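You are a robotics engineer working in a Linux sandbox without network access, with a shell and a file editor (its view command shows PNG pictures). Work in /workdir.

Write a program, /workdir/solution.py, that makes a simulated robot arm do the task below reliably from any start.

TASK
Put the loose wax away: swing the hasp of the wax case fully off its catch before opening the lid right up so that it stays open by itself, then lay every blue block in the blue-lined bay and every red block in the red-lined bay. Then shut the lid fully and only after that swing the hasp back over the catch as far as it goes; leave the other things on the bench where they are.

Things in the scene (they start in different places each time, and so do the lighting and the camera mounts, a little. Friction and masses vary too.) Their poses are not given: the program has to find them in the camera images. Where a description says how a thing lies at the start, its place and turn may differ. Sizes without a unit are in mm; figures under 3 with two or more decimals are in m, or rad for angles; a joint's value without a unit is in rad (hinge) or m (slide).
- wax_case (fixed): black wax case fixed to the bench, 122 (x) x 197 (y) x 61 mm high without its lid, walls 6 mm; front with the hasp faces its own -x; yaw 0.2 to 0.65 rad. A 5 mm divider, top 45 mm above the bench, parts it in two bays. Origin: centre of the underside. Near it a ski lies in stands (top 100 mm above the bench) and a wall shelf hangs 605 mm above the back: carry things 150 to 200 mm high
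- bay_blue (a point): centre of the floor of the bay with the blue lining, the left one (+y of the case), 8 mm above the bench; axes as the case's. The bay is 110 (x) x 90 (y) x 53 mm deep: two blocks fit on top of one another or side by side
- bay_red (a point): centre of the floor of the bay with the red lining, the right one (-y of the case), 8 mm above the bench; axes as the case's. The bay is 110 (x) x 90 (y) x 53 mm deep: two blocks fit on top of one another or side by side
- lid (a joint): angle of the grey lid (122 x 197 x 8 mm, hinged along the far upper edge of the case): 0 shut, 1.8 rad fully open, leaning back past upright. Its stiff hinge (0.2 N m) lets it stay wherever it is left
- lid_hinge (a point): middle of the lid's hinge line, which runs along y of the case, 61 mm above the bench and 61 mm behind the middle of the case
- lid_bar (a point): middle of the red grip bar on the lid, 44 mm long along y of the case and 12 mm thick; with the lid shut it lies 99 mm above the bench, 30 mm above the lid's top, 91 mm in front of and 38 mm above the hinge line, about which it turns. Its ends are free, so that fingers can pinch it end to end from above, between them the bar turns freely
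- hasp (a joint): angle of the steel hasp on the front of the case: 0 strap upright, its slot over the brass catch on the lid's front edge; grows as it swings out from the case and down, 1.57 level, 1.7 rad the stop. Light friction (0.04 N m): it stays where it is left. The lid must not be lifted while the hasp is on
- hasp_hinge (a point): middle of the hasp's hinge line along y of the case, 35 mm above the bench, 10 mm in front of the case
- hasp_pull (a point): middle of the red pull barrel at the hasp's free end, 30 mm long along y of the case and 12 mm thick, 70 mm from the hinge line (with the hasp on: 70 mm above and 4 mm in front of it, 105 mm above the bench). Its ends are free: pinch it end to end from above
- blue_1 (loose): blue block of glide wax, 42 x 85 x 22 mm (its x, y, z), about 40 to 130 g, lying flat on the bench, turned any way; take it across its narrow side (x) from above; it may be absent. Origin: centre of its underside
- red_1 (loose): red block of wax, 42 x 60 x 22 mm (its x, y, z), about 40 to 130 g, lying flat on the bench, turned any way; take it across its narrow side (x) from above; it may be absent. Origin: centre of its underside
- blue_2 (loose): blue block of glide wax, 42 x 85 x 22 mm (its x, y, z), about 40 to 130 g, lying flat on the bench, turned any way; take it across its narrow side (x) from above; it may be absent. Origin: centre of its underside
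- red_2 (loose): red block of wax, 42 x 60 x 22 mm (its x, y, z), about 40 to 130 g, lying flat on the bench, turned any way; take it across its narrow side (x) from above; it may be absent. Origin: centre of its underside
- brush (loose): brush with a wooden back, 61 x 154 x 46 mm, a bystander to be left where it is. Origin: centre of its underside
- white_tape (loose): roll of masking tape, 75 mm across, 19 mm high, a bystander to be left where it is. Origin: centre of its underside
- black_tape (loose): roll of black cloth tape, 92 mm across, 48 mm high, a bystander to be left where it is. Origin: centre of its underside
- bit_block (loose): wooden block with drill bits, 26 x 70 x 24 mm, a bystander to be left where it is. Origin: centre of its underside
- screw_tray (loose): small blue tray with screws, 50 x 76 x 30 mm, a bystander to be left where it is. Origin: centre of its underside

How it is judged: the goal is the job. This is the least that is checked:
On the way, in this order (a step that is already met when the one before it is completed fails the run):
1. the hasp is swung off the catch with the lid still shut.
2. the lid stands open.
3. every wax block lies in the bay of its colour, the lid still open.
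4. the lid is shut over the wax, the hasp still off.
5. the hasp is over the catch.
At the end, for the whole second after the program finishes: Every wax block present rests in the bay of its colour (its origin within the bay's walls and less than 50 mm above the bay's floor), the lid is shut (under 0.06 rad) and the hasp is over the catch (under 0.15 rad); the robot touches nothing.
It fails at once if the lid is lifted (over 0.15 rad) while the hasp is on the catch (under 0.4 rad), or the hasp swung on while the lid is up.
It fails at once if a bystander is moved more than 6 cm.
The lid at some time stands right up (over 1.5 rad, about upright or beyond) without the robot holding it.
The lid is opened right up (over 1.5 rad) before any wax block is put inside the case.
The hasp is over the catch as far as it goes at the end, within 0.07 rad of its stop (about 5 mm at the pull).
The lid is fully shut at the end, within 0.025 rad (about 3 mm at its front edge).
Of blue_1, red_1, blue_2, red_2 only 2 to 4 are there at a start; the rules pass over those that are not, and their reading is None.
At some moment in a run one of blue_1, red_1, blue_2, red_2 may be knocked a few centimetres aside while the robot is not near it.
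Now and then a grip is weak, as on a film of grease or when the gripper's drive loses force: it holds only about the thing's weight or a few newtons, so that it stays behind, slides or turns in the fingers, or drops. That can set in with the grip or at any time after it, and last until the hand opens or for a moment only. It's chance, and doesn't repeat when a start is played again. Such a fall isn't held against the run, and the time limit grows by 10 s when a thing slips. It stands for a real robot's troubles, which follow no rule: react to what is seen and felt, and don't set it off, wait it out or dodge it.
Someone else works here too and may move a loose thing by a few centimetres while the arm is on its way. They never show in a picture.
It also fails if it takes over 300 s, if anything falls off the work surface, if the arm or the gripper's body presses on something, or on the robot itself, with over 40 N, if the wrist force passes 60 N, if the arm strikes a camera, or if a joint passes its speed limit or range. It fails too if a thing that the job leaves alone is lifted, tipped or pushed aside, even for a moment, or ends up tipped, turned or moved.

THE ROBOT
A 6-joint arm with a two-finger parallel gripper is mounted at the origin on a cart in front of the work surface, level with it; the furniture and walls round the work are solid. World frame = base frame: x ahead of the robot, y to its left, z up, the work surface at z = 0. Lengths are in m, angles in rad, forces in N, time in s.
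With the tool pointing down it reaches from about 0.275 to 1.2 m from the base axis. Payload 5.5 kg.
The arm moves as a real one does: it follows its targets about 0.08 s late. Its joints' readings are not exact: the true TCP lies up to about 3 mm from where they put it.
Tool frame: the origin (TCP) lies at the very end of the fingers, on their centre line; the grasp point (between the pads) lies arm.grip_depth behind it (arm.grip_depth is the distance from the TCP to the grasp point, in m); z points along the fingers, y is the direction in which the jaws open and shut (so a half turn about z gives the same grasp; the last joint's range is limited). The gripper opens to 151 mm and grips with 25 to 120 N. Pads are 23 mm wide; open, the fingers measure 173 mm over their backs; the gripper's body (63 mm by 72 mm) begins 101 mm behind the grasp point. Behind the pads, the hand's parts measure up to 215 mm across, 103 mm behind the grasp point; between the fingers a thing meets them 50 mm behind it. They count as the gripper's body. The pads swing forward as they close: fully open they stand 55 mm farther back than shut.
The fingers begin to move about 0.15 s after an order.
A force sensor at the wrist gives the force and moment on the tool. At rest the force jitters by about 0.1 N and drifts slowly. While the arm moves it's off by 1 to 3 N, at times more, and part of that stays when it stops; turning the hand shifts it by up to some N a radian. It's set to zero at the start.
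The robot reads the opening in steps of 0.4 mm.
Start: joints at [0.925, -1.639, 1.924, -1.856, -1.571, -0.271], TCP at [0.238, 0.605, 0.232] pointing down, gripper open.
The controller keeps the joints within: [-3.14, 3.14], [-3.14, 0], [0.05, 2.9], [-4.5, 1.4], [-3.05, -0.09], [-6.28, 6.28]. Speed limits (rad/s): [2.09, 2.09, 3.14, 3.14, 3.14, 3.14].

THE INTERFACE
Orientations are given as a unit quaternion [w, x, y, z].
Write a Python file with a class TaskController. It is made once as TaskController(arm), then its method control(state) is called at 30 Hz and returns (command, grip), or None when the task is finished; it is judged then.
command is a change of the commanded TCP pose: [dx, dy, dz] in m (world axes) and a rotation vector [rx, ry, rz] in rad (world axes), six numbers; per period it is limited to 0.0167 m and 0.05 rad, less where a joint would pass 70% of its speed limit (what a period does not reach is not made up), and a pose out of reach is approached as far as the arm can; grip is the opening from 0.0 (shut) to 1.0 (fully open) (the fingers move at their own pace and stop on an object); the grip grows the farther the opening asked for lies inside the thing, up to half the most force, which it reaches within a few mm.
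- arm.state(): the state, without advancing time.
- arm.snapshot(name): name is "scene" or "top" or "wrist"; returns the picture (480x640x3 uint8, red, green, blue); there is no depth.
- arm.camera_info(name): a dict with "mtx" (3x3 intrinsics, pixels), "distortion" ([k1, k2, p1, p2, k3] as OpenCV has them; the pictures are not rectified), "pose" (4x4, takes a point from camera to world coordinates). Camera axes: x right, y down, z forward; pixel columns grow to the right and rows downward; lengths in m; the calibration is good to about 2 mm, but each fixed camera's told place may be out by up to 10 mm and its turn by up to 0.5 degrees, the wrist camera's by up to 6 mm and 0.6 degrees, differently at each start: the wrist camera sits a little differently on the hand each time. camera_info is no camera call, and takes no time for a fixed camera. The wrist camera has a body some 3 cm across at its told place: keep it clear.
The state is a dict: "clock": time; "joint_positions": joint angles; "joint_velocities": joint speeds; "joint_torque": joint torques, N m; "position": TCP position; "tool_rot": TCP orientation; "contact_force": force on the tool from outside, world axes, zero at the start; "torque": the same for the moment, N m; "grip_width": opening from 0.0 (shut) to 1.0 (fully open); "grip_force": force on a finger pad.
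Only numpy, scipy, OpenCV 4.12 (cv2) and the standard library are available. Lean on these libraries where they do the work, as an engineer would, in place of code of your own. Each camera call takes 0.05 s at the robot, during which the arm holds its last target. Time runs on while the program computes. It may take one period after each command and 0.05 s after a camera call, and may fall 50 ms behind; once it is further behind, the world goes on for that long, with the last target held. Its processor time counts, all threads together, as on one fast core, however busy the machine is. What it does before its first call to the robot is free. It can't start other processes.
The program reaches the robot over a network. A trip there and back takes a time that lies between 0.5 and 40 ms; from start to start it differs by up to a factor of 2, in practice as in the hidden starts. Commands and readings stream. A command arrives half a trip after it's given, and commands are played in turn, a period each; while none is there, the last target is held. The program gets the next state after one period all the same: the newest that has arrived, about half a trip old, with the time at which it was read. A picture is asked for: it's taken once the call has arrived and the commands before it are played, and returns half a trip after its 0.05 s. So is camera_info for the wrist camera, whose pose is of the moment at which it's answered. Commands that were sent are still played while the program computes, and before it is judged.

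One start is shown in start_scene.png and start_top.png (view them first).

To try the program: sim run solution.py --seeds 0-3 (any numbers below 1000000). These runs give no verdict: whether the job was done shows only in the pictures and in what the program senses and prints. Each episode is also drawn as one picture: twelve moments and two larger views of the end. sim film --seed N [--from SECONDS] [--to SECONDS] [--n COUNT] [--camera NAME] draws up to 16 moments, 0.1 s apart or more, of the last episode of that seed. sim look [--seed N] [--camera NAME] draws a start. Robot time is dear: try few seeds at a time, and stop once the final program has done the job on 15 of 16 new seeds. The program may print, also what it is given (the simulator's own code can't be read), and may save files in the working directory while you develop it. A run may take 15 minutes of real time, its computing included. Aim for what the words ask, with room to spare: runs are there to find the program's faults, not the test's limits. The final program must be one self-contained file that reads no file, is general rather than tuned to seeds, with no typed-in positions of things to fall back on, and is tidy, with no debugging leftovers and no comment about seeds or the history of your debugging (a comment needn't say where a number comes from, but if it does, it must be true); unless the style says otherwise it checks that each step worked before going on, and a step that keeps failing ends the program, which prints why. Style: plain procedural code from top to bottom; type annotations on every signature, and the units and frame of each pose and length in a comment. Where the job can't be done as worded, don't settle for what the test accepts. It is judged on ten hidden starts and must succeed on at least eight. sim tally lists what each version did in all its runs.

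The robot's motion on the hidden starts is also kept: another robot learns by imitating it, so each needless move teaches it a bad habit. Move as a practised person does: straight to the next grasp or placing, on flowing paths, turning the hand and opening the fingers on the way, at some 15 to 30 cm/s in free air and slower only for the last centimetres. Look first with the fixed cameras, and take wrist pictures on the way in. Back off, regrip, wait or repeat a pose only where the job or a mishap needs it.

View /workdir/start_scene.png

View /workdir/start_top.png

```bash
cd /workdir; ls -la; sim --help; sim run --help; sim look --help; sim film --help; nproc; python3 -c "import cv2,scipy,numpy;print(cv2.__version__,scipy.__version__,numpy.__version__)"; python3 -c "import matplotlib"
```

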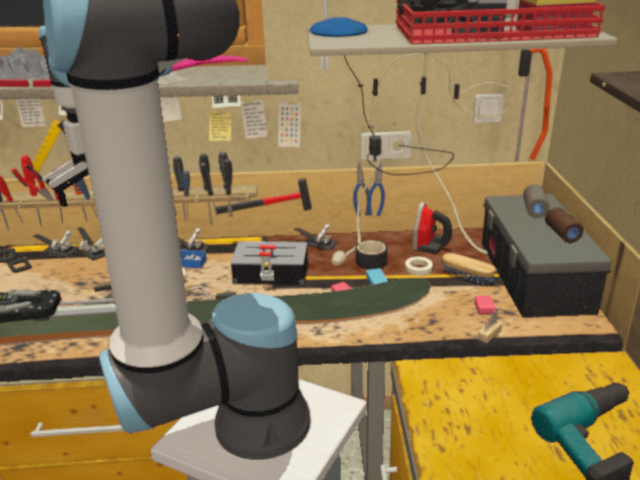

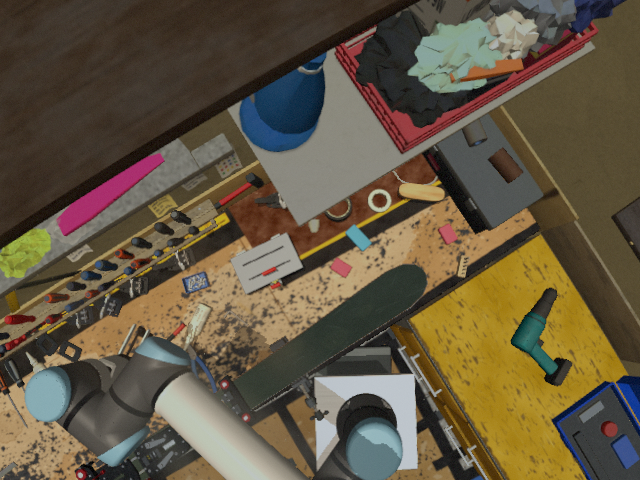

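```text
total 992
drwxr-xr-x  3 agent agent   4096 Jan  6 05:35 .
drwxr-xr-x 23 root  root    4096 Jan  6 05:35 ..
drwxr-xr-x  2 agent agent   4096 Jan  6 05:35 pics
-rw-r--r--  1 agent agent 460820 Jan  1  1970 start_scene.png
-rw-r--r--  1 agent agent 537440 Jan  1  1970 start_top.png
usage: sim [-h] {run,look,film,tally} ...

positional arguments:
  {run,look,film,tally}

options:
  -h, --help            show this help message and exit
usage: sim run [-h] [--seeds SEEDS] [--film] program

positional arguments:
  program

options:
  -h, --help     show this help message and exit
  --seeds SEEDS
  --film
usage: sim look [-h] [--seed SEED] [--camera CAMERA]

options:
  -h, --help       show this help message and exit
  --seed SEED
  --camera CAMERA
usage: sim film [-h] [--seed SEED] [--from START] [--to STOP] [--n N]
                [--camera CAMERA]

options:
  -h, --help       show this help message and exit
  --seed SEED
  --from START
  --to STOP
  --n N
  --camera CAMERA
4
4.12.0 1.16.1 2.3.5
Traceback (most recent call last):
  File "<string>", line 1, in <module>
    import matplotlib
ModuleNotFoundError: No module named 'matplotlib'
```

```bash
cd /workdir; mkdir -p d; for s in 0 1 2 3; do sim look --seed $s --camera top; done; sim look --seed 0 --camera wrist; sim look --seed 0; ls pics; sim tally
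cat > probe.py <<'E'
import numpy as np, cv2, pickle, time
class TaskController:
    def __init__(s, arm):
        s.arm=arm
    def control(s, st):
        a=s.arm
        np.set_printoptions(precision=4,suppress=True)
        print(st, a.grip_depth, [x for x in dir(a) if x[0]!='_'])
        o={}
        for n in ['scene','top','wrist']:
            o[n]=(a.snapshot(n),a.camera_info(n)); print(n,o[n][1])
        o['st']=st
        pickle.dump(o,open('/workdir/d/probe_%d.pkl'%(time.time()*1000),'wb'))
        return None
E
sim run probe.py --seeds 0-1; ls d
```

```text
picture: /workdir/pics/look_1.png
picture: /workdir/pics/look_2.png
picture: /workdir/pics/look_3.png
picture: /workdir/pics/look_4.png
picture: /workdir/pics/look_5.png
picture: /workdir/pics/look_6.png
look_1.png
look_2.png
look_3.png
look_4.png
look_5.png
look_6.png
no runs yet
seed 0: ran (1.47 s)
  peaks (forces smoothed over 0.04 s; joint_speed as a share of its limit): {'wrist_N': 0.04, 'joint_speed': 0.0}
  printed:
    {'clock': 0.0, 'joint_positions': array([ 0.925 , -1.6387,  1.9242, -1.8563, -1.5708, -0.271 ]), 'joint_velocities': array([ 0.0019, -0.0011, -0.004 , -0.0013, -0.0038,  0.    ]), 'joint_torque': array([  0.0472, -40.7196, -47.1606,  -4.5859,  -0.0199,   0.023 ]), 'position': array([0.238 , 0.6049, 0.232 ]), 'tool_rot': array([0.    , 0.8265, 0.563 , 0.    ]), 'contact_force': array([0., 0., 0.]), 'torque': array([-0.    , -0.0005,  0.0003]), 'grip_force': 0.0, 'grip_width': 0.9993103448275863} 0.018 ['IKError', 'camera_info', 'grip_depth', 'snapshot', 'state']
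    scene {'mtx': array([[651.7271,   0.    , 334.2894],
           [  0.    , 651.7271, 240.229 ],
           [  0.    ,   0.    ,   1.    ]]), 'distortion': array([0.0826, 0.    , 0.    , 0.    , 0.    ]), 'pose': array([[ 0.4452, -0.4299,  0.7855, -0.8207],
           [-0.8949, -0.1821,  0.4075, -0.6006],
           [-0.0322, -0.8843, -0.4658,  0.8996],
           [ 0.    ,  0.    ,  0.    ,  1.    ]])}
    top {'mtx': array([[438.7644,   0.    , 319.949 ],
           [  0.    , 438.7644, 246.1294],
           [  0.    ,   0.    ,   1.    ]]), 'distortion': array([-0.0955,  0.    ,  0.    ,  0.    ,  0.    ]), 'pose': array([[-0.0002, -0.9937,  0.1117,  0.43  ],
           [-1.    ,  0.    , -0.0015,  0.1469],
           [ 0.0015, -0.1117, -0.9937,  1.3969],
           [ 0.    ,  0.    ,  0.    ,  1.    ]])}
    wrist {'mtx': array([[333.1056,   0.    , 320.7745],
           [  0.    , 333.1056, 246.0771],
           [  0.    ,   0.    ,   1.    ]]), 'distortion': array([-0.0362,  0.    ,  0.    ,  0.    ,  0.    ]), 'pose': array([[ 0.9306, -0.349 , -0.1104,  0.2539],
           [-0.366 , -0.8873, -0.2804,  0.6853],
           [-0.0001,  0.3014, -0.9535,  0.4562],
           [ 0.    ,  0.    ,  0.    ,  1.    ]])}
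seed 1: ran (1.47 s)
  peaks (forces smoothed over 0.04 s; joint_speed as a share of its limit): {'wrist_N': 0.04, 'joint_speed': 0.0}
  printed:
    {'clock': 0.0, 'joint_positions': array([ 0.925 , -1.6387,  1.9242, -1.8563, -1.5708, -0.271 ]), 'joint_velocities': array([-0.0008,  0.0008, -0.0034,  0.0001,  0.0037,  0.0034]), 'joint_torque': array([  0.0598, -40.7955, -47.1319,  -4.5773,   0.0441,   0.0538]), 'position': array([0.238 , 0.6049, 0.232 ]), 'tool_rot': array([0.    , 0.8265, 0.563 , 0.    ]), 'contact_force': array([0., 0., 0.]), 'torque': array([0.0055, 0.0037, 0.0021]), 'grip_force': 0.0, 'grip_width': 0.9993103448275863} 0.018 ['IKError', 'camera_info', 'grip_depth', 'snapshot', 'state']
    scene {'mtx': array([[651.7271,   0.    , 334.2894],
           [  0.    , 651.7271, 240.229 ],
           [  0.    ,   0.    ,   1.    ]]), 'distortion': array([0.0826, 0.    , 0.    , 0.    , 0.    ]), 'pose': array([[ 0.46  , -0.4114,  0.7868, -0.8028],
           [-0.8879, -0.2077,  0.4105, -0.5811],
           [-0.0054, -0.8875, -0.4609,  0.8984],
           [ 0.    ,  0.    ,  0.    ,  1.    ]])}
    top {'mtx': array([[438.7644,   0.    , 319.949 ],
           [  0.    , 438.7644, 246.1294],
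           [  0.    ,   0.    ,   1.    ]]), 'distortion': array([-0.0955,  0.    ,  0.    ,  0.    ,  0.    ]), 'pose': array([[-0.0191, -0.996 ,  0.0876,  0.4248],
           [-0.9998,  0.0188, -0.0039,  0.1377],
           [ 0.0023, -0.0876, -0.9962,  1.3892],
           [ 0.    ,  0.    ,  0.    ,  1.    ]])}
    wrist {'mtx': array([[333.1056,   0.    , 320.7745],
           [  0.    , 333.1056, 246.0771],
           [  0.    ,   0.    ,   1.    ]]), 'distortion': array([-0.0362,  0.    ,  0.    ,  0.    ,  0.    ]), 'pose': array([[ 0.9306, -0.349 , -0.1104,  0.2539],
           [-0.366 , -0.8873, -0.2804,  0.6853],
           [-0.0001,  0.3014, -0.9535,  0.4562],
           [ 0.    ,  0.    ,  0.    ,  1.    ]])}
2 run
probe_1799214023316.pkl
probe_1799214023761.pkl
```

```bash
cd /workdir; python3 -c "
import cv2,numpy as np
ims=[cv2.imread(f'pics/look_{i}.png') for i in range(1,5)]
print(ims[0].shape)
c=[cv2.resize(i[140:400,170:530],None,fx=2.5,fy=2.5,interpolation=cv2.INTER_CUBIC) for i in ims]
cv2.imwrite('d/a.png',np.vstack([np.hstack(c[:2]),np.hstack(c[2:])]))"
```

View /workdir/d/a.png

View /workdir/pics/look_5.png

```text
(480, 640, 3)
```

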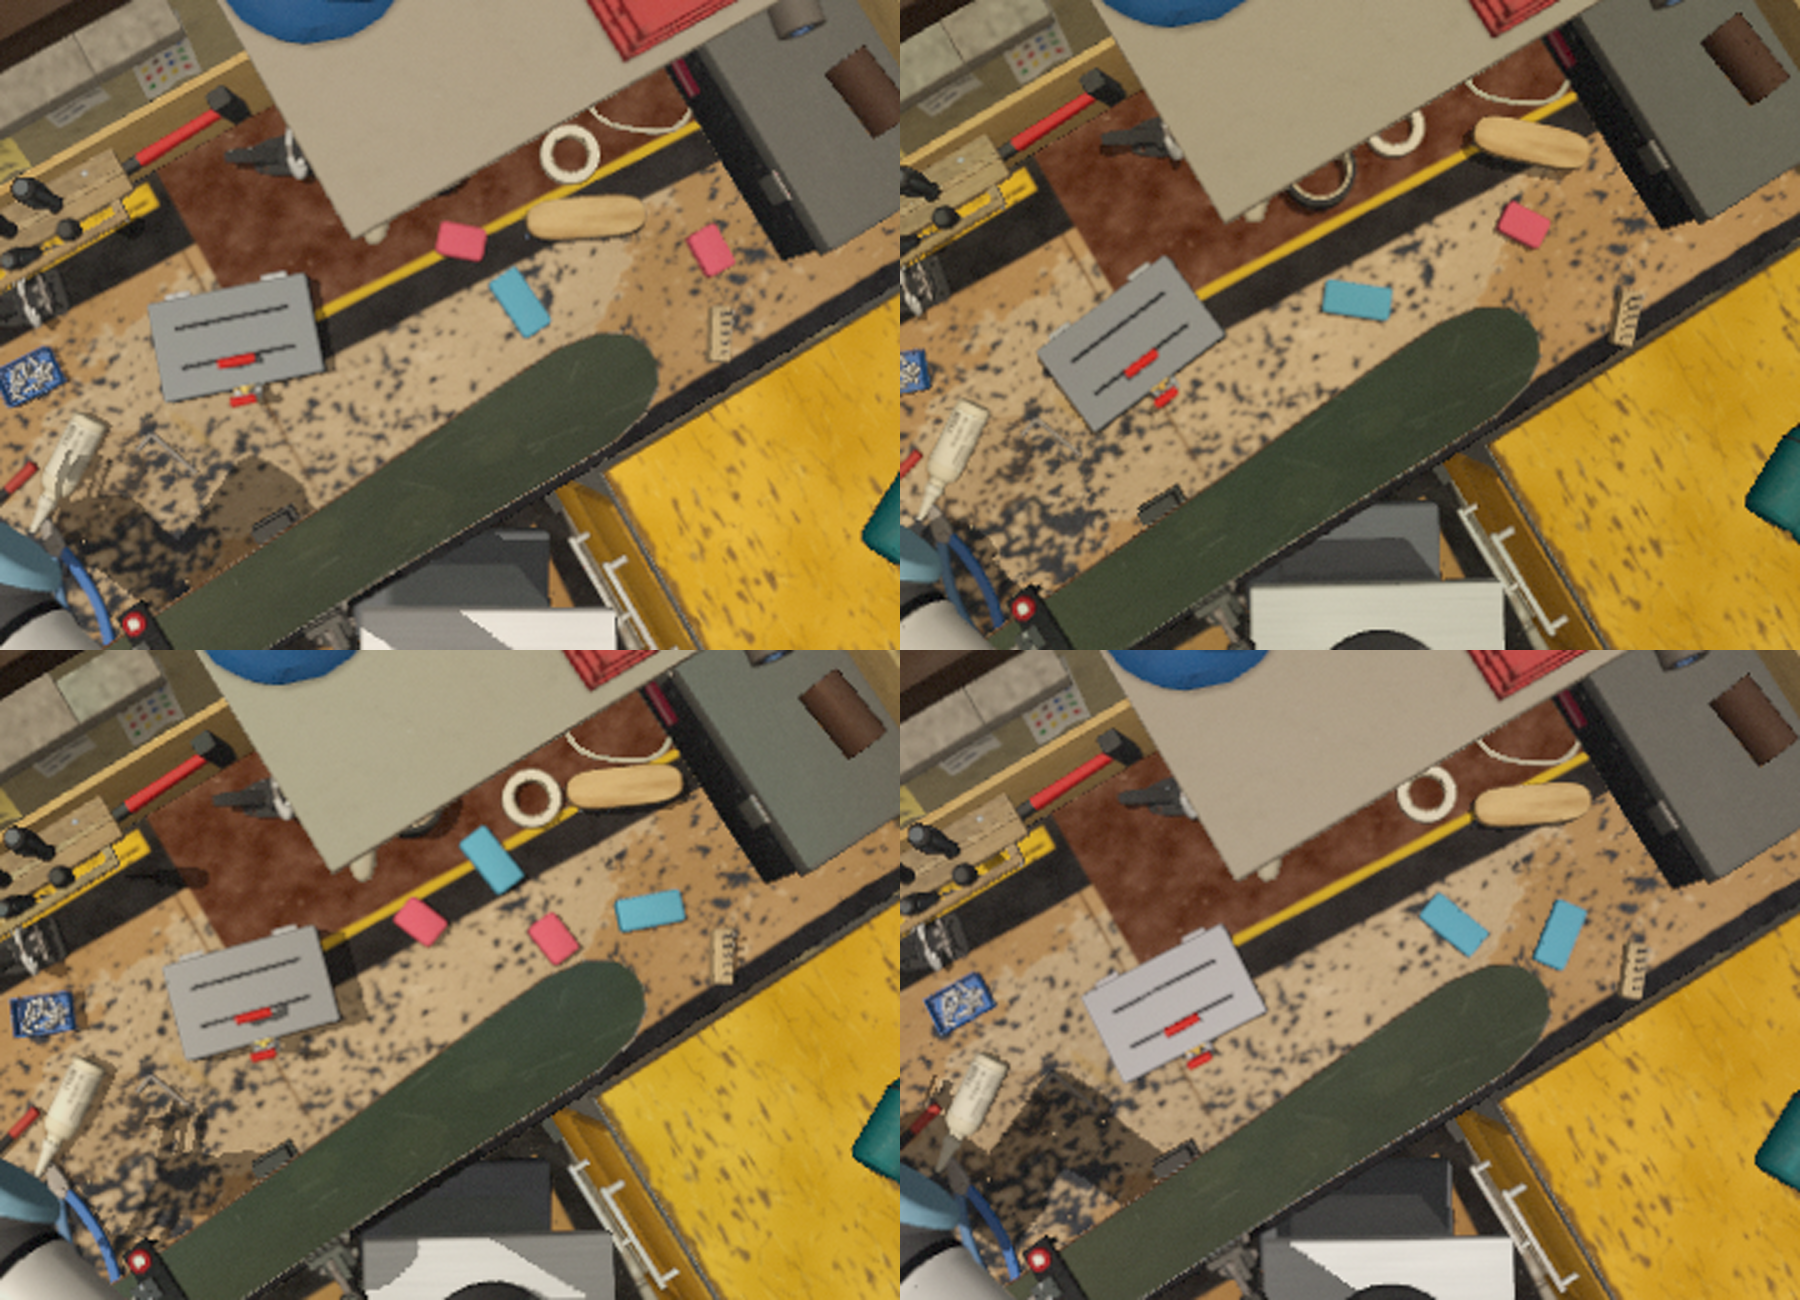

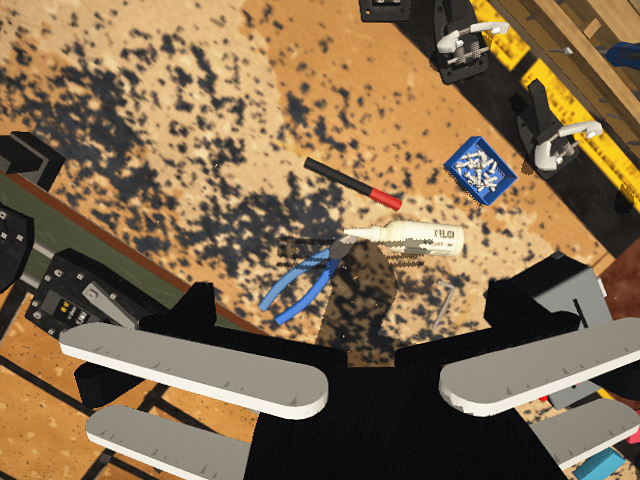

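```bash
cd /workdir; mkdir -p looks; for s in $(seq 0 23); do for c in top wrist; do f=$(sim look --seed $s --camera $c | awk '{print $2}'); mv $f looks/${c}_$s.png; done; done
cat > g.py <<'E'
import numpy as np,cv2,pickle,glob
np.set_printoptions(precision=4,suppress=True)
q=[0.925,-1.6387,1.9242,-1.8563,-1.5708,-0.271]
for nm,a,d in [('10e',[0,-.6127,-.57155,0,0,0],[.1807,0,0,.17415,.11985,.11655]),('5e',[0,-.425,-.3922,0,0,0],[.1625,0,0,.1333,.0997,.0996])]:
    al=[np.pi/2,0,0,np.pi/2,-np.pi/2,0];T=np.diag([-1.,-1,1,1])
    for i in range(6):
        c,s,ca,sa=np.cos(q[i]),np.sin(q[i]),np.cos(al[i]),np.sin(al[i])
        T=T@np.array([[c,-s*ca,s*sa,a[i]*c],[s,c*ca,-c*sa,a[i]*s],[0,sa,ca,d[i]],[0,0,0,1]]);print(nm,i,T[:3,3])
o=pickle.load(open(sorted(glob.glob('d/probe*'))[0],'rb'))
cv2.imwrite('d/a.png',np.vstack([cv2.resize(o[n][0][...,::-1],None,fx=2,fy=2,interpolation=cv2.INTER_CUBIC) for n in ['scene','top']]))
r=[]
for s in range(12):
    i=cv2.imread(f'looks/wrist_{s}.png'); r.append(cv2.resize(np.hstack([i[255:345,150:250],i[255:345,450:550]]),None,fx=3,fy=3,interpolation=cv2.INTER_NEAREST))
cv2.imwrite('d/b.png',np.vstack([np.hstack(r[k:k+3]) for k in range(0,12,3)]))
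r=[cv2.resize(cv2.imread(f'looks/top_{s}.png')[170:350,200:510],None,fx=1.5,fy=1.5) for s in range(24)]
cv2.imwrite('d/c.png',np.vstack([np.hstack(r[k:k+4]) for k in range(0,24,4)]))
E
python3 g.py
```

View /workdir/d/a.png

View /workdir/d/b.png

View /workdir/d/c.png

```text
10e 0 [0.     0.     0.1807]
10e 1 [-0.025  -0.0332  0.792 ]
10e 2 [0.305  0.4048 0.631 ]
10e 3 [0.166  0.5096 0.631 ]
10e 4 [0.2381 0.6053 0.631 ]
10e 5 [0.2381 0.6053 0.5145]
5e 0 [0.     0.     0.1625]
5e 1 [-0.0174 -0.023   0.5865]
5e 2 [0.2091 0.2775 0.4761]
5e 3 [0.1027 0.3577 0.4761]
5e 4 [0.1627 0.4374 0.4761]
5e 5 [0.1627 0.4374 0.3765]
```

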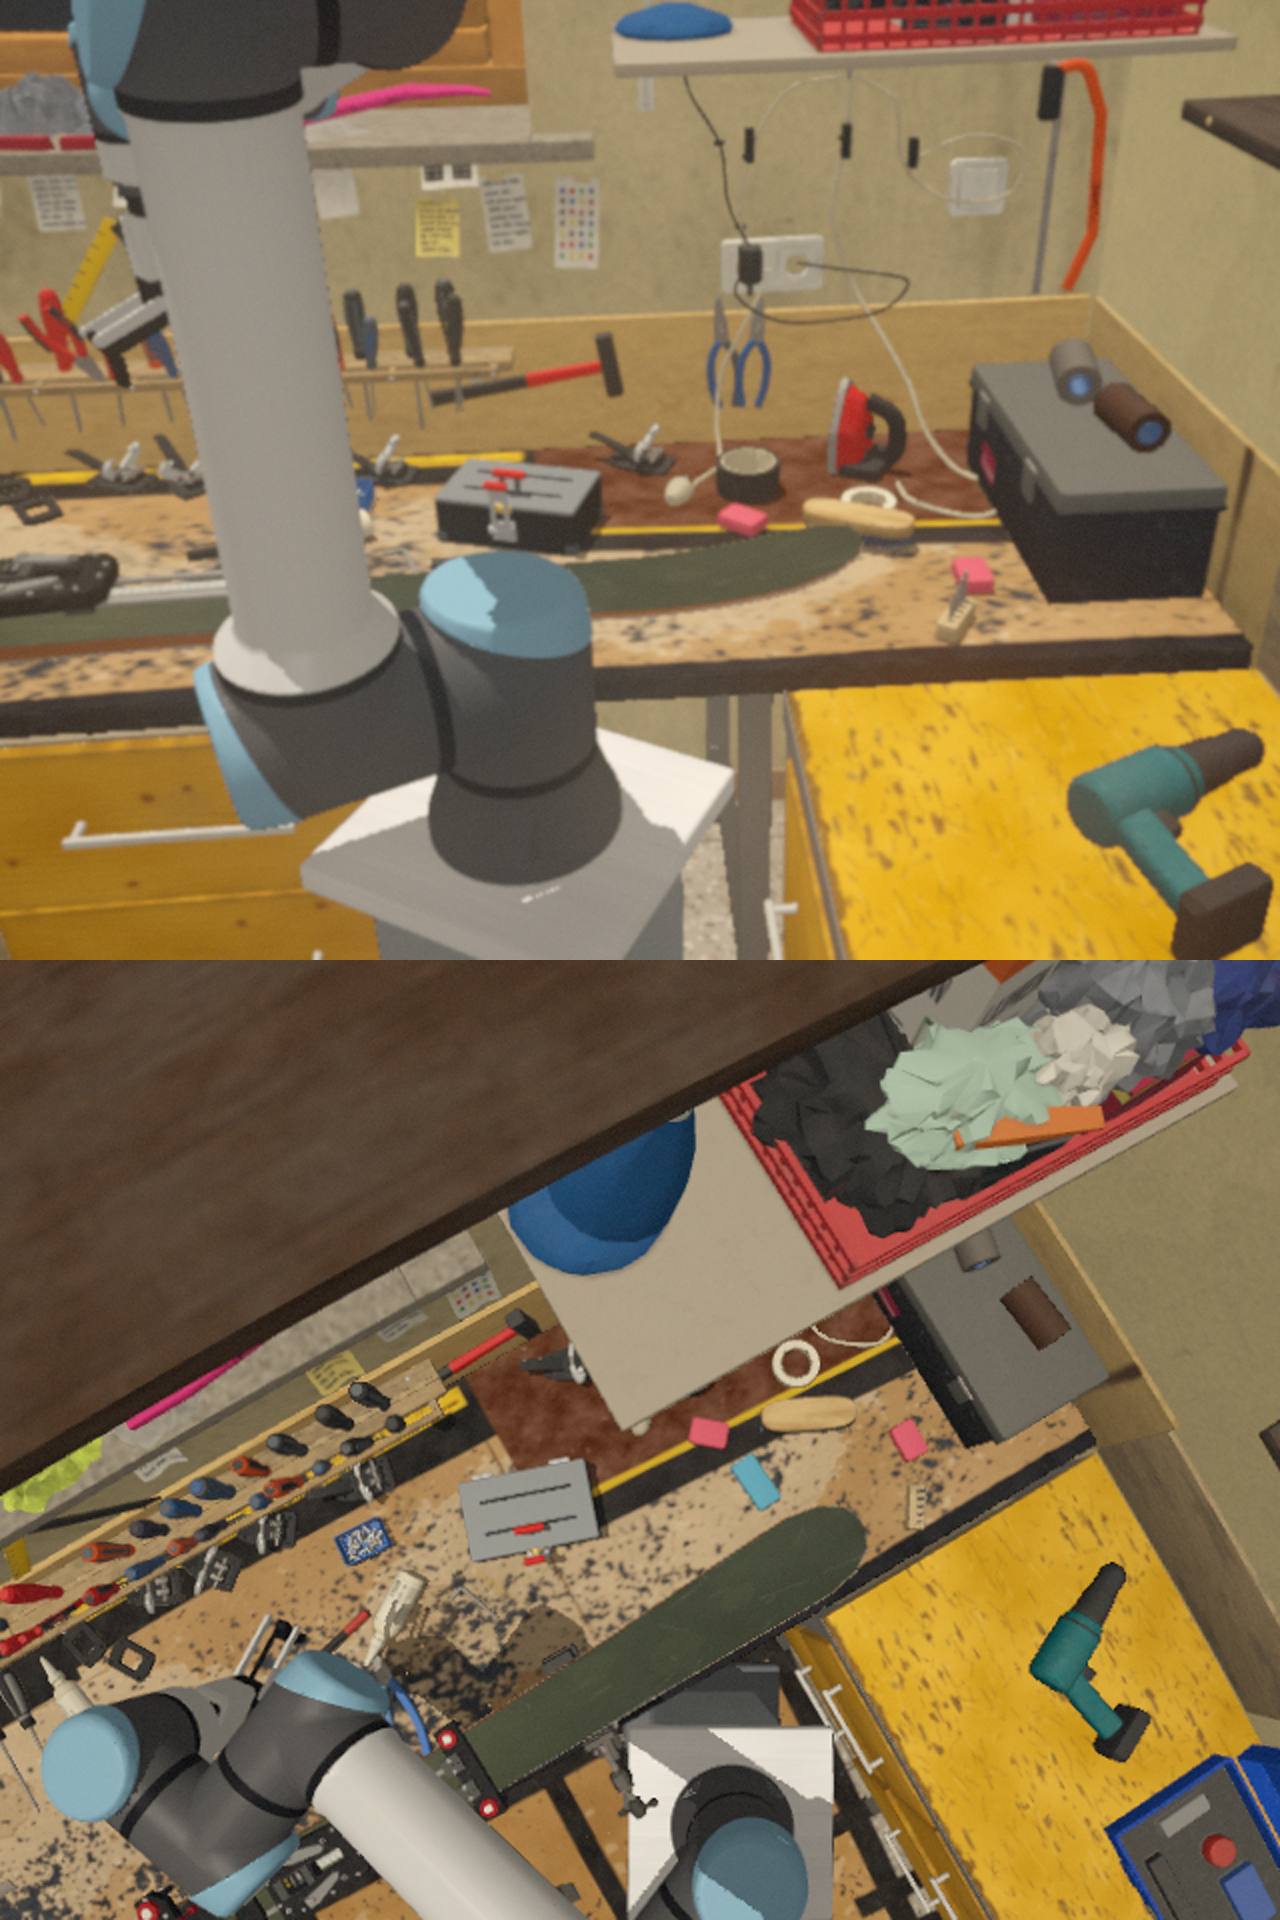

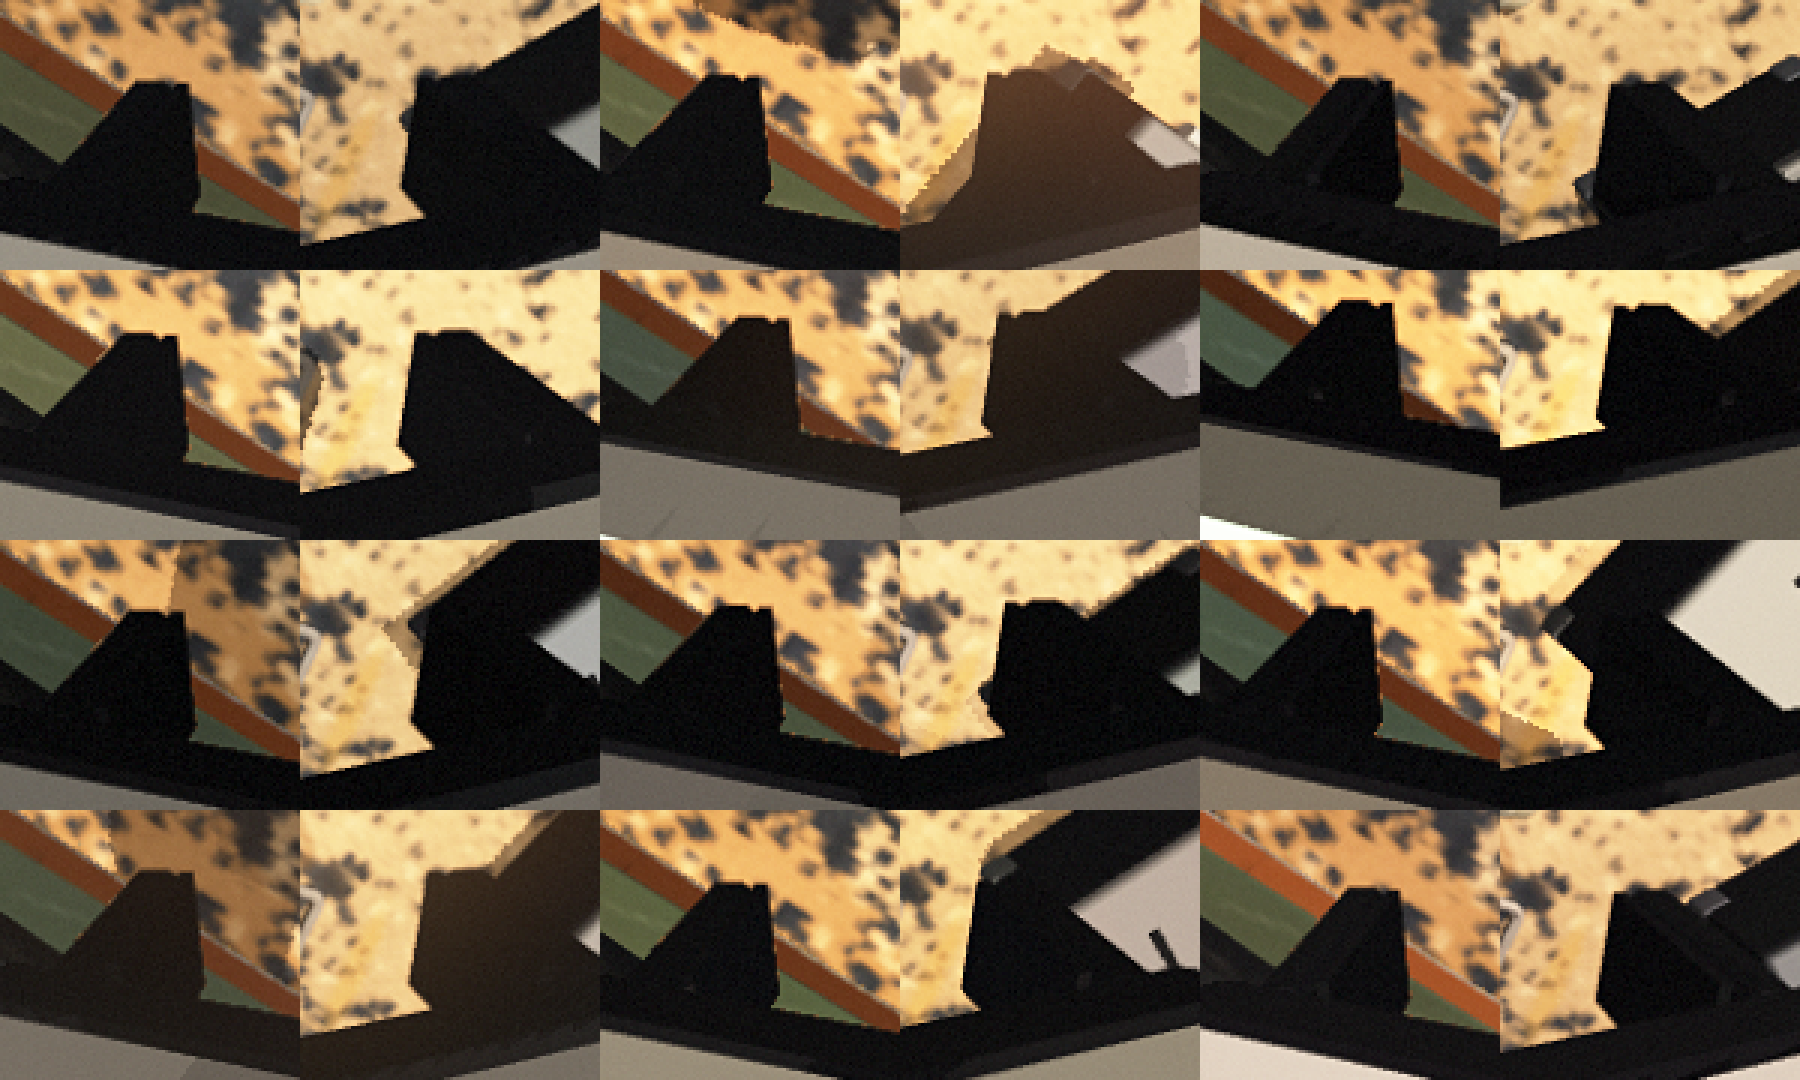

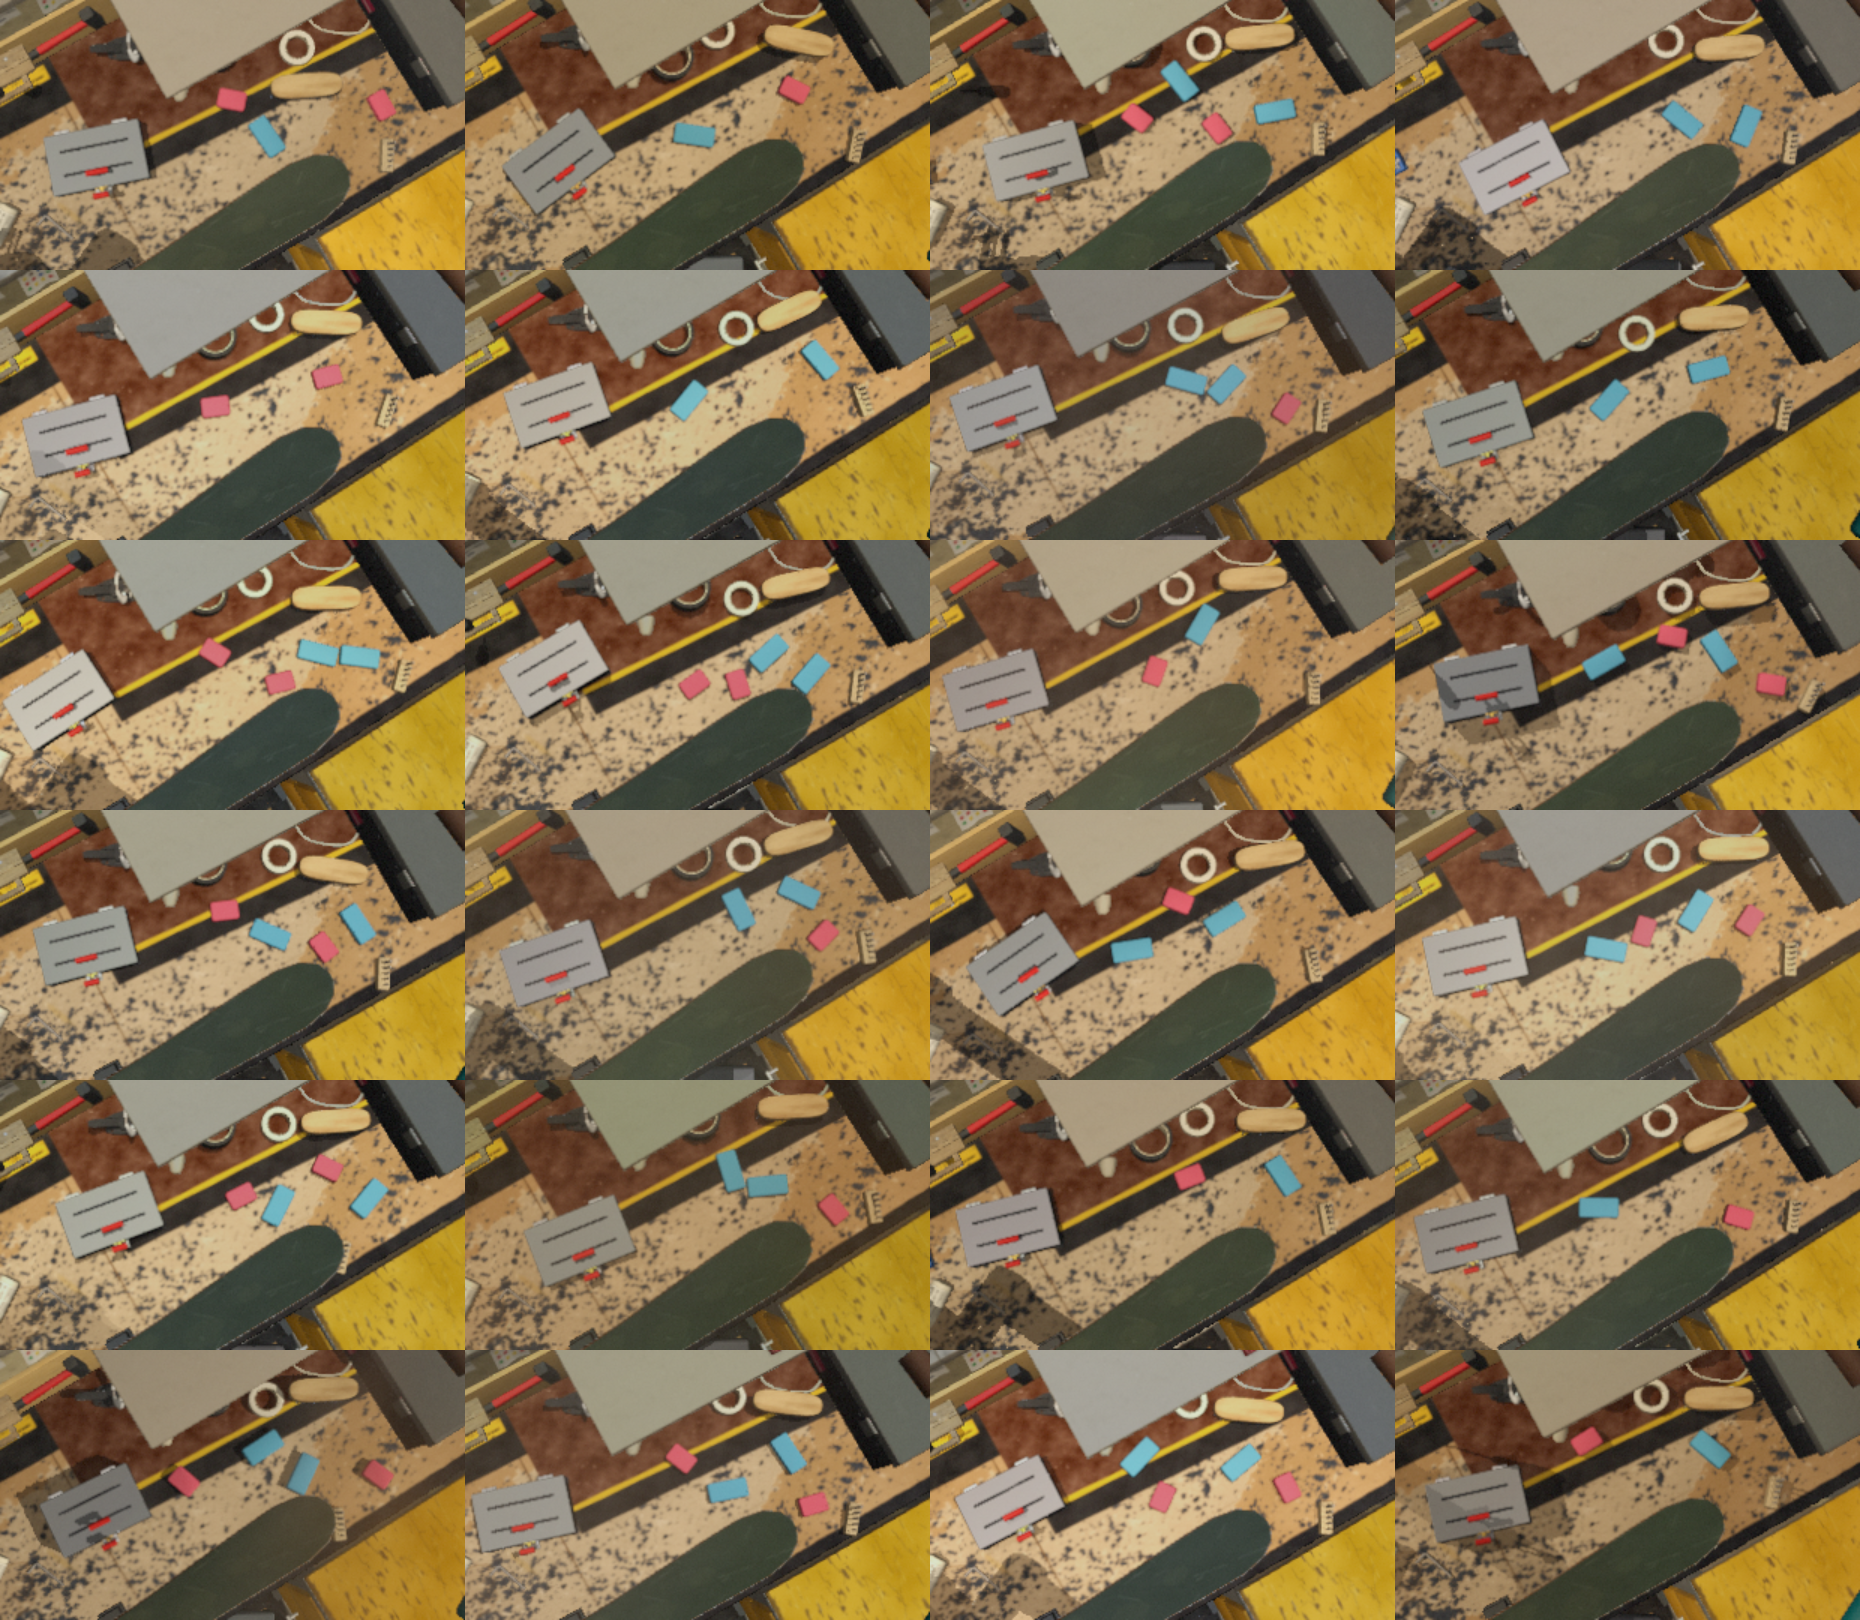

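```bash
cd /workdir; cat > g.py <<'E'
import numpy as np,cv2,pickle,glob
np.set_printoptions(precision=4,suppress=True)
o=pickle.load(open(sorted(glob.glob('d/probe*'))[0],'rb'))
def ray(n,uv):
    c=o[n][1];p=cv2.undistortPoints(np.array([[uv]],float),c['mtx'],c['distortion'])[0,0]
    d=c['pose'][:3,:3]@np.r_[p,1];return c['pose'][:3,3],d/np.linalg.norm(d)
def tri(s,t):
    a,u=ray('scene',np.array(s)/2);b,v=ray('top',(t[0]/2,(t[1]-960)/2))
    k=np.linalg.lstsq(np.c_[u,-v],b-a,rcond=None)[0];return a+k[0]*u,b+k[1]*v
print('shelf',tri((615,66),(623,1428)),tri((1235,38),(1237,1088)))
print('toolbox',tri((1060,495),(1003,1440)),tri((1225,490),(1108,1375)))
print('ski',tri((862,538),(858,1522)))
print('red',tri((972,570),(909,1440)),tri((742,516),(709,1433)))
print('bit',tri((955,615),(917,1508)),tri((965,577),(928,1490)))
def pl(t,z):
    b,v=ray('top',(t[0]/2,(t[1]-960)/2));return b+v*(z-b[2])/v[2]
print([pl(t,.1) for t in [(470,1735),(650,1615),(790,1520),(830,1508)]],pl((885,1275),.17))
P=[]
for s in range(24):
    i=cv2.imread(f'looks/top_{s}.png');h=cv2.cvtColor(i,cv2.COLOR_BGR2HSV)
    for nm,m in [('b',cv2.inRange(h,(85,60,70),(105,255,255))),('r',cv2.inRange(h,(165,90,80),(180,255,255))|cv2.inRange(h,(0,120,100),(4,255,255)))]:
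        n,l,st,c=cv2.connectedComponentsWithStats(m)
        for k in range(1,n):
            if st[k,4]>20 and 220<c[k,0]<490 and 205<c[k,1]<320:
                p=pl((c[k,0]*2,c[k,1]*2+960),.022)
                if s%3==0 or s==17:print(s,nm,st[k,4],np.median(i[l==k],0),np.median(h[l==k],0),p[:2])
                if st[k,4]>150:P.append(p)
P=np.array(P);R=np.array([[np.cos(.5),np.sin(.5)],[-np.sin(.5),np.cos(.5)]]);Q=P[:,:2]@R.T;print(Q.min(0),Q.max(0))
E
python3 g.py
```

```text
shelf (array([0.5419, 0.156 , 0.6195]), array([0.5392, 0.1608, 0.6192])) (array([ 0.8926, -0.4655,  0.6138]), array([ 0.8921, -0.4636,  0.6121]))
toolbox (array([ 0.589 , -0.3865,  0.1509]), array([ 0.5881, -0.3844,  0.1499])) (array([ 0.6867, -0.5544,  0.1446]), array([ 0.687 , -0.5553,  0.1451]))
ski (array([ 0.475 , -0.1851,  0.1066]), array([ 0.4714, -0.1777,  0.1046]))
red (array([ 0.6061, -0.2889,  0.0134]), array([ 0.6053, -0.2872,  0.0128])) (array([0.6171, 0.0332, 0.0146]), array([0.6162, 0.0348, 0.0144]))
bit (array([ 0.4966, -0.2973,  0.0142]), array([ 0.4961, -0.2962,  0.0139])) (array([ 0.5213, -0.2998,  0.0543]), array([ 0.522 , -0.3014,  0.0549]))
[array([0.162, 0.392, 0.1  ]), array([0.3364, 0.1301, 0.1   ]), array([ 0.4749, -0.0772,  0.1   ]), array([ 0.4925, -0.1373,  0.1   ])] [ 0.8279 -0.2123  0.17  ]
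0 b 347 [180. 167. 102.] [ 95. 110. 180.] [ 0.5387 -0.0367]
0 r 271 [106.  95. 214.] [177. 141. 214.] [0.6167 0.037 ]
0 r 249 [106.  96. 213.] [177. 140. 213.] [ 0.6049 -0.2823]
0 r 63 [ 46.  52. 192.] [  1. 197. 192.] [0.4658 0.3197]
0 r 33 [ 46.  55. 199.] [  2. 197. 199.] [0.4167 0.3109]
3 b 339 [182. 166. 101.] [ 96. 113. 182.] [ 0.5742 -0.0793]
3 b 344 [181. 165. 101.] [ 96. 113. 181.] [ 0.5609 -0.2143]
3 r 52 [ 49.   56.  192.5] [  1.  194.  192.5] [0.4481 0.2625]
3 r 34 [ 49.5  57.  192.5] [  2.  191.5 192.5] [0.4047 0.2396]
6 b 320 [180. 164. 106.] [ 96. 105. 180.] [ 0.5859 -0.0993]
6 b 347 [181. 165. 105.] [ 96. 105. 181.] [ 0.5938 -0.0139]
6 r 232 [105.  97. 191.] [177. 125. 191.] [ 0.535  -0.2251]
6 r 53 [ 54.  64. 182.] [  2. 182. 182.] [0.5079 0.3662]
6 r 35 [ 54.  65. 184.] [  3. 181. 184.] [0.4602 0.3489]
9 b 324 [189. 176. 108.] [ 95. 109. 189.] [ 0.5875 -0.115 ]
9 b 335 [189. 176. 108.] [ 95. 109. 189.] [ 0.5441 -0.2032]
9 r 228 [113. 102. 212.] [177. 133. 212.] [0.5218 0.043 ]
9 r 231 [113. 102. 212.] [177. 132. 212.] [ 0.5217 -0.0482]
9 r 52 [ 45.   55.  189.5] [  2.  196.5 189.5] [0.5309 0.3296]
9 r 35 [ 44.  52. 187.] [  2. 199. 187.] [0.4879 0.3033]
12 b 333 [192. 176. 107.] [ 96. 113. 192.] [ 0.5862 -0.2296]
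12 b 334 [192. 176. 106.] [ 96. 113. 192.] [ 0.5642 -0.0426]
12 r 254 [114. 101. 217.] [177. 136. 217.] [0.6144 0.0517]
12 r 241 [114. 102. 217.] [177. 135. 217.] [ 0.5376 -0.156 ]
12 r 53 [ 48.  56. 191.] [  2. 193. 191.] [0.5139 0.3421]
12 r 32 [ 50.  58. 197.] [  2. 192. 197.] [0.4641 0.3291]
15 b 341 [198. 187. 124.] [ 95.  95. 198.] [ 0.615 -0.109]
15 b 352 [197. 185. 123.] [ 95.  95. 197.] [0.5338 0.0828]
15 r 224 [121. 114. 209.] [178. 116. 209.] [ 0.5946 -0.2226]
15 r 231 [122. 115. 208.] [178. 115. 208.] [0.5713 0.002 ]
15 r 51 [ 63.  77. 202.] [  3. 177. 202.] [0.4901 0.3553]
15 r 29 [ 63.  78. 205.] [  3. 177. 205.] [0.4403 0.344 ]
17 b 341 [157. 152.  99.] [ 93.  94. 157.] [ 0.6355 -0.0354]
17 b 328 [157. 151.  99.] [ 93.  93. 157.] [ 0.6039 -0.1125]
17 r 245 [ 90.  88. 197.] [  4. 141. 197.] [ 0.5537 -0.2519]
17 r 61 [ 48.  59. 179.] [  3. 189. 179.] [0.4599 0.2741]
17 r 38 [ 45.5  58.  183.5] [  3.  191.5 183.5] [0.4149 0.2566]
18 b 338 [170. 160.  97.] [ 94. 110. 170.] [ 0.6257 -0.2202]
18 r 258 [100.  91. 209.] [178. 144. 209.] [ 0.623  -0.0228]
18 r 52 [ 41.5  49.  181.5] [  2.  200.  181.5] [0.4889 0.3602]
18 r 30 [ 40.5  49.  183. ] [  2. 200. 183.] [0.4409 0.3475]
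21 b 338 [185. 169. 104.] [ 96. 111. 185.] [ 0.6094 -0.1564]
21 b 320 [184. 169. 106.] [ 96. 108. 184.] [ 0.531  -0.0278]
21 r 251 [109. 100. 211.] [178. 134. 211.] [0.5981 0.0695]
21 r 233 [109.  98. 214.] [177. 138. 214.] [ 0.5007 -0.2077]
21 r 58 [ 54.5  66.  184. ] [  3. 183. 184.] [0.4532 0.4014]
21 r 31 [ 53.  65. 192.] [  3. 186. 192.] [0.4043 0.3908]
[ 0.3293 -0.5377] [ 0.6159 -0.1427]
```

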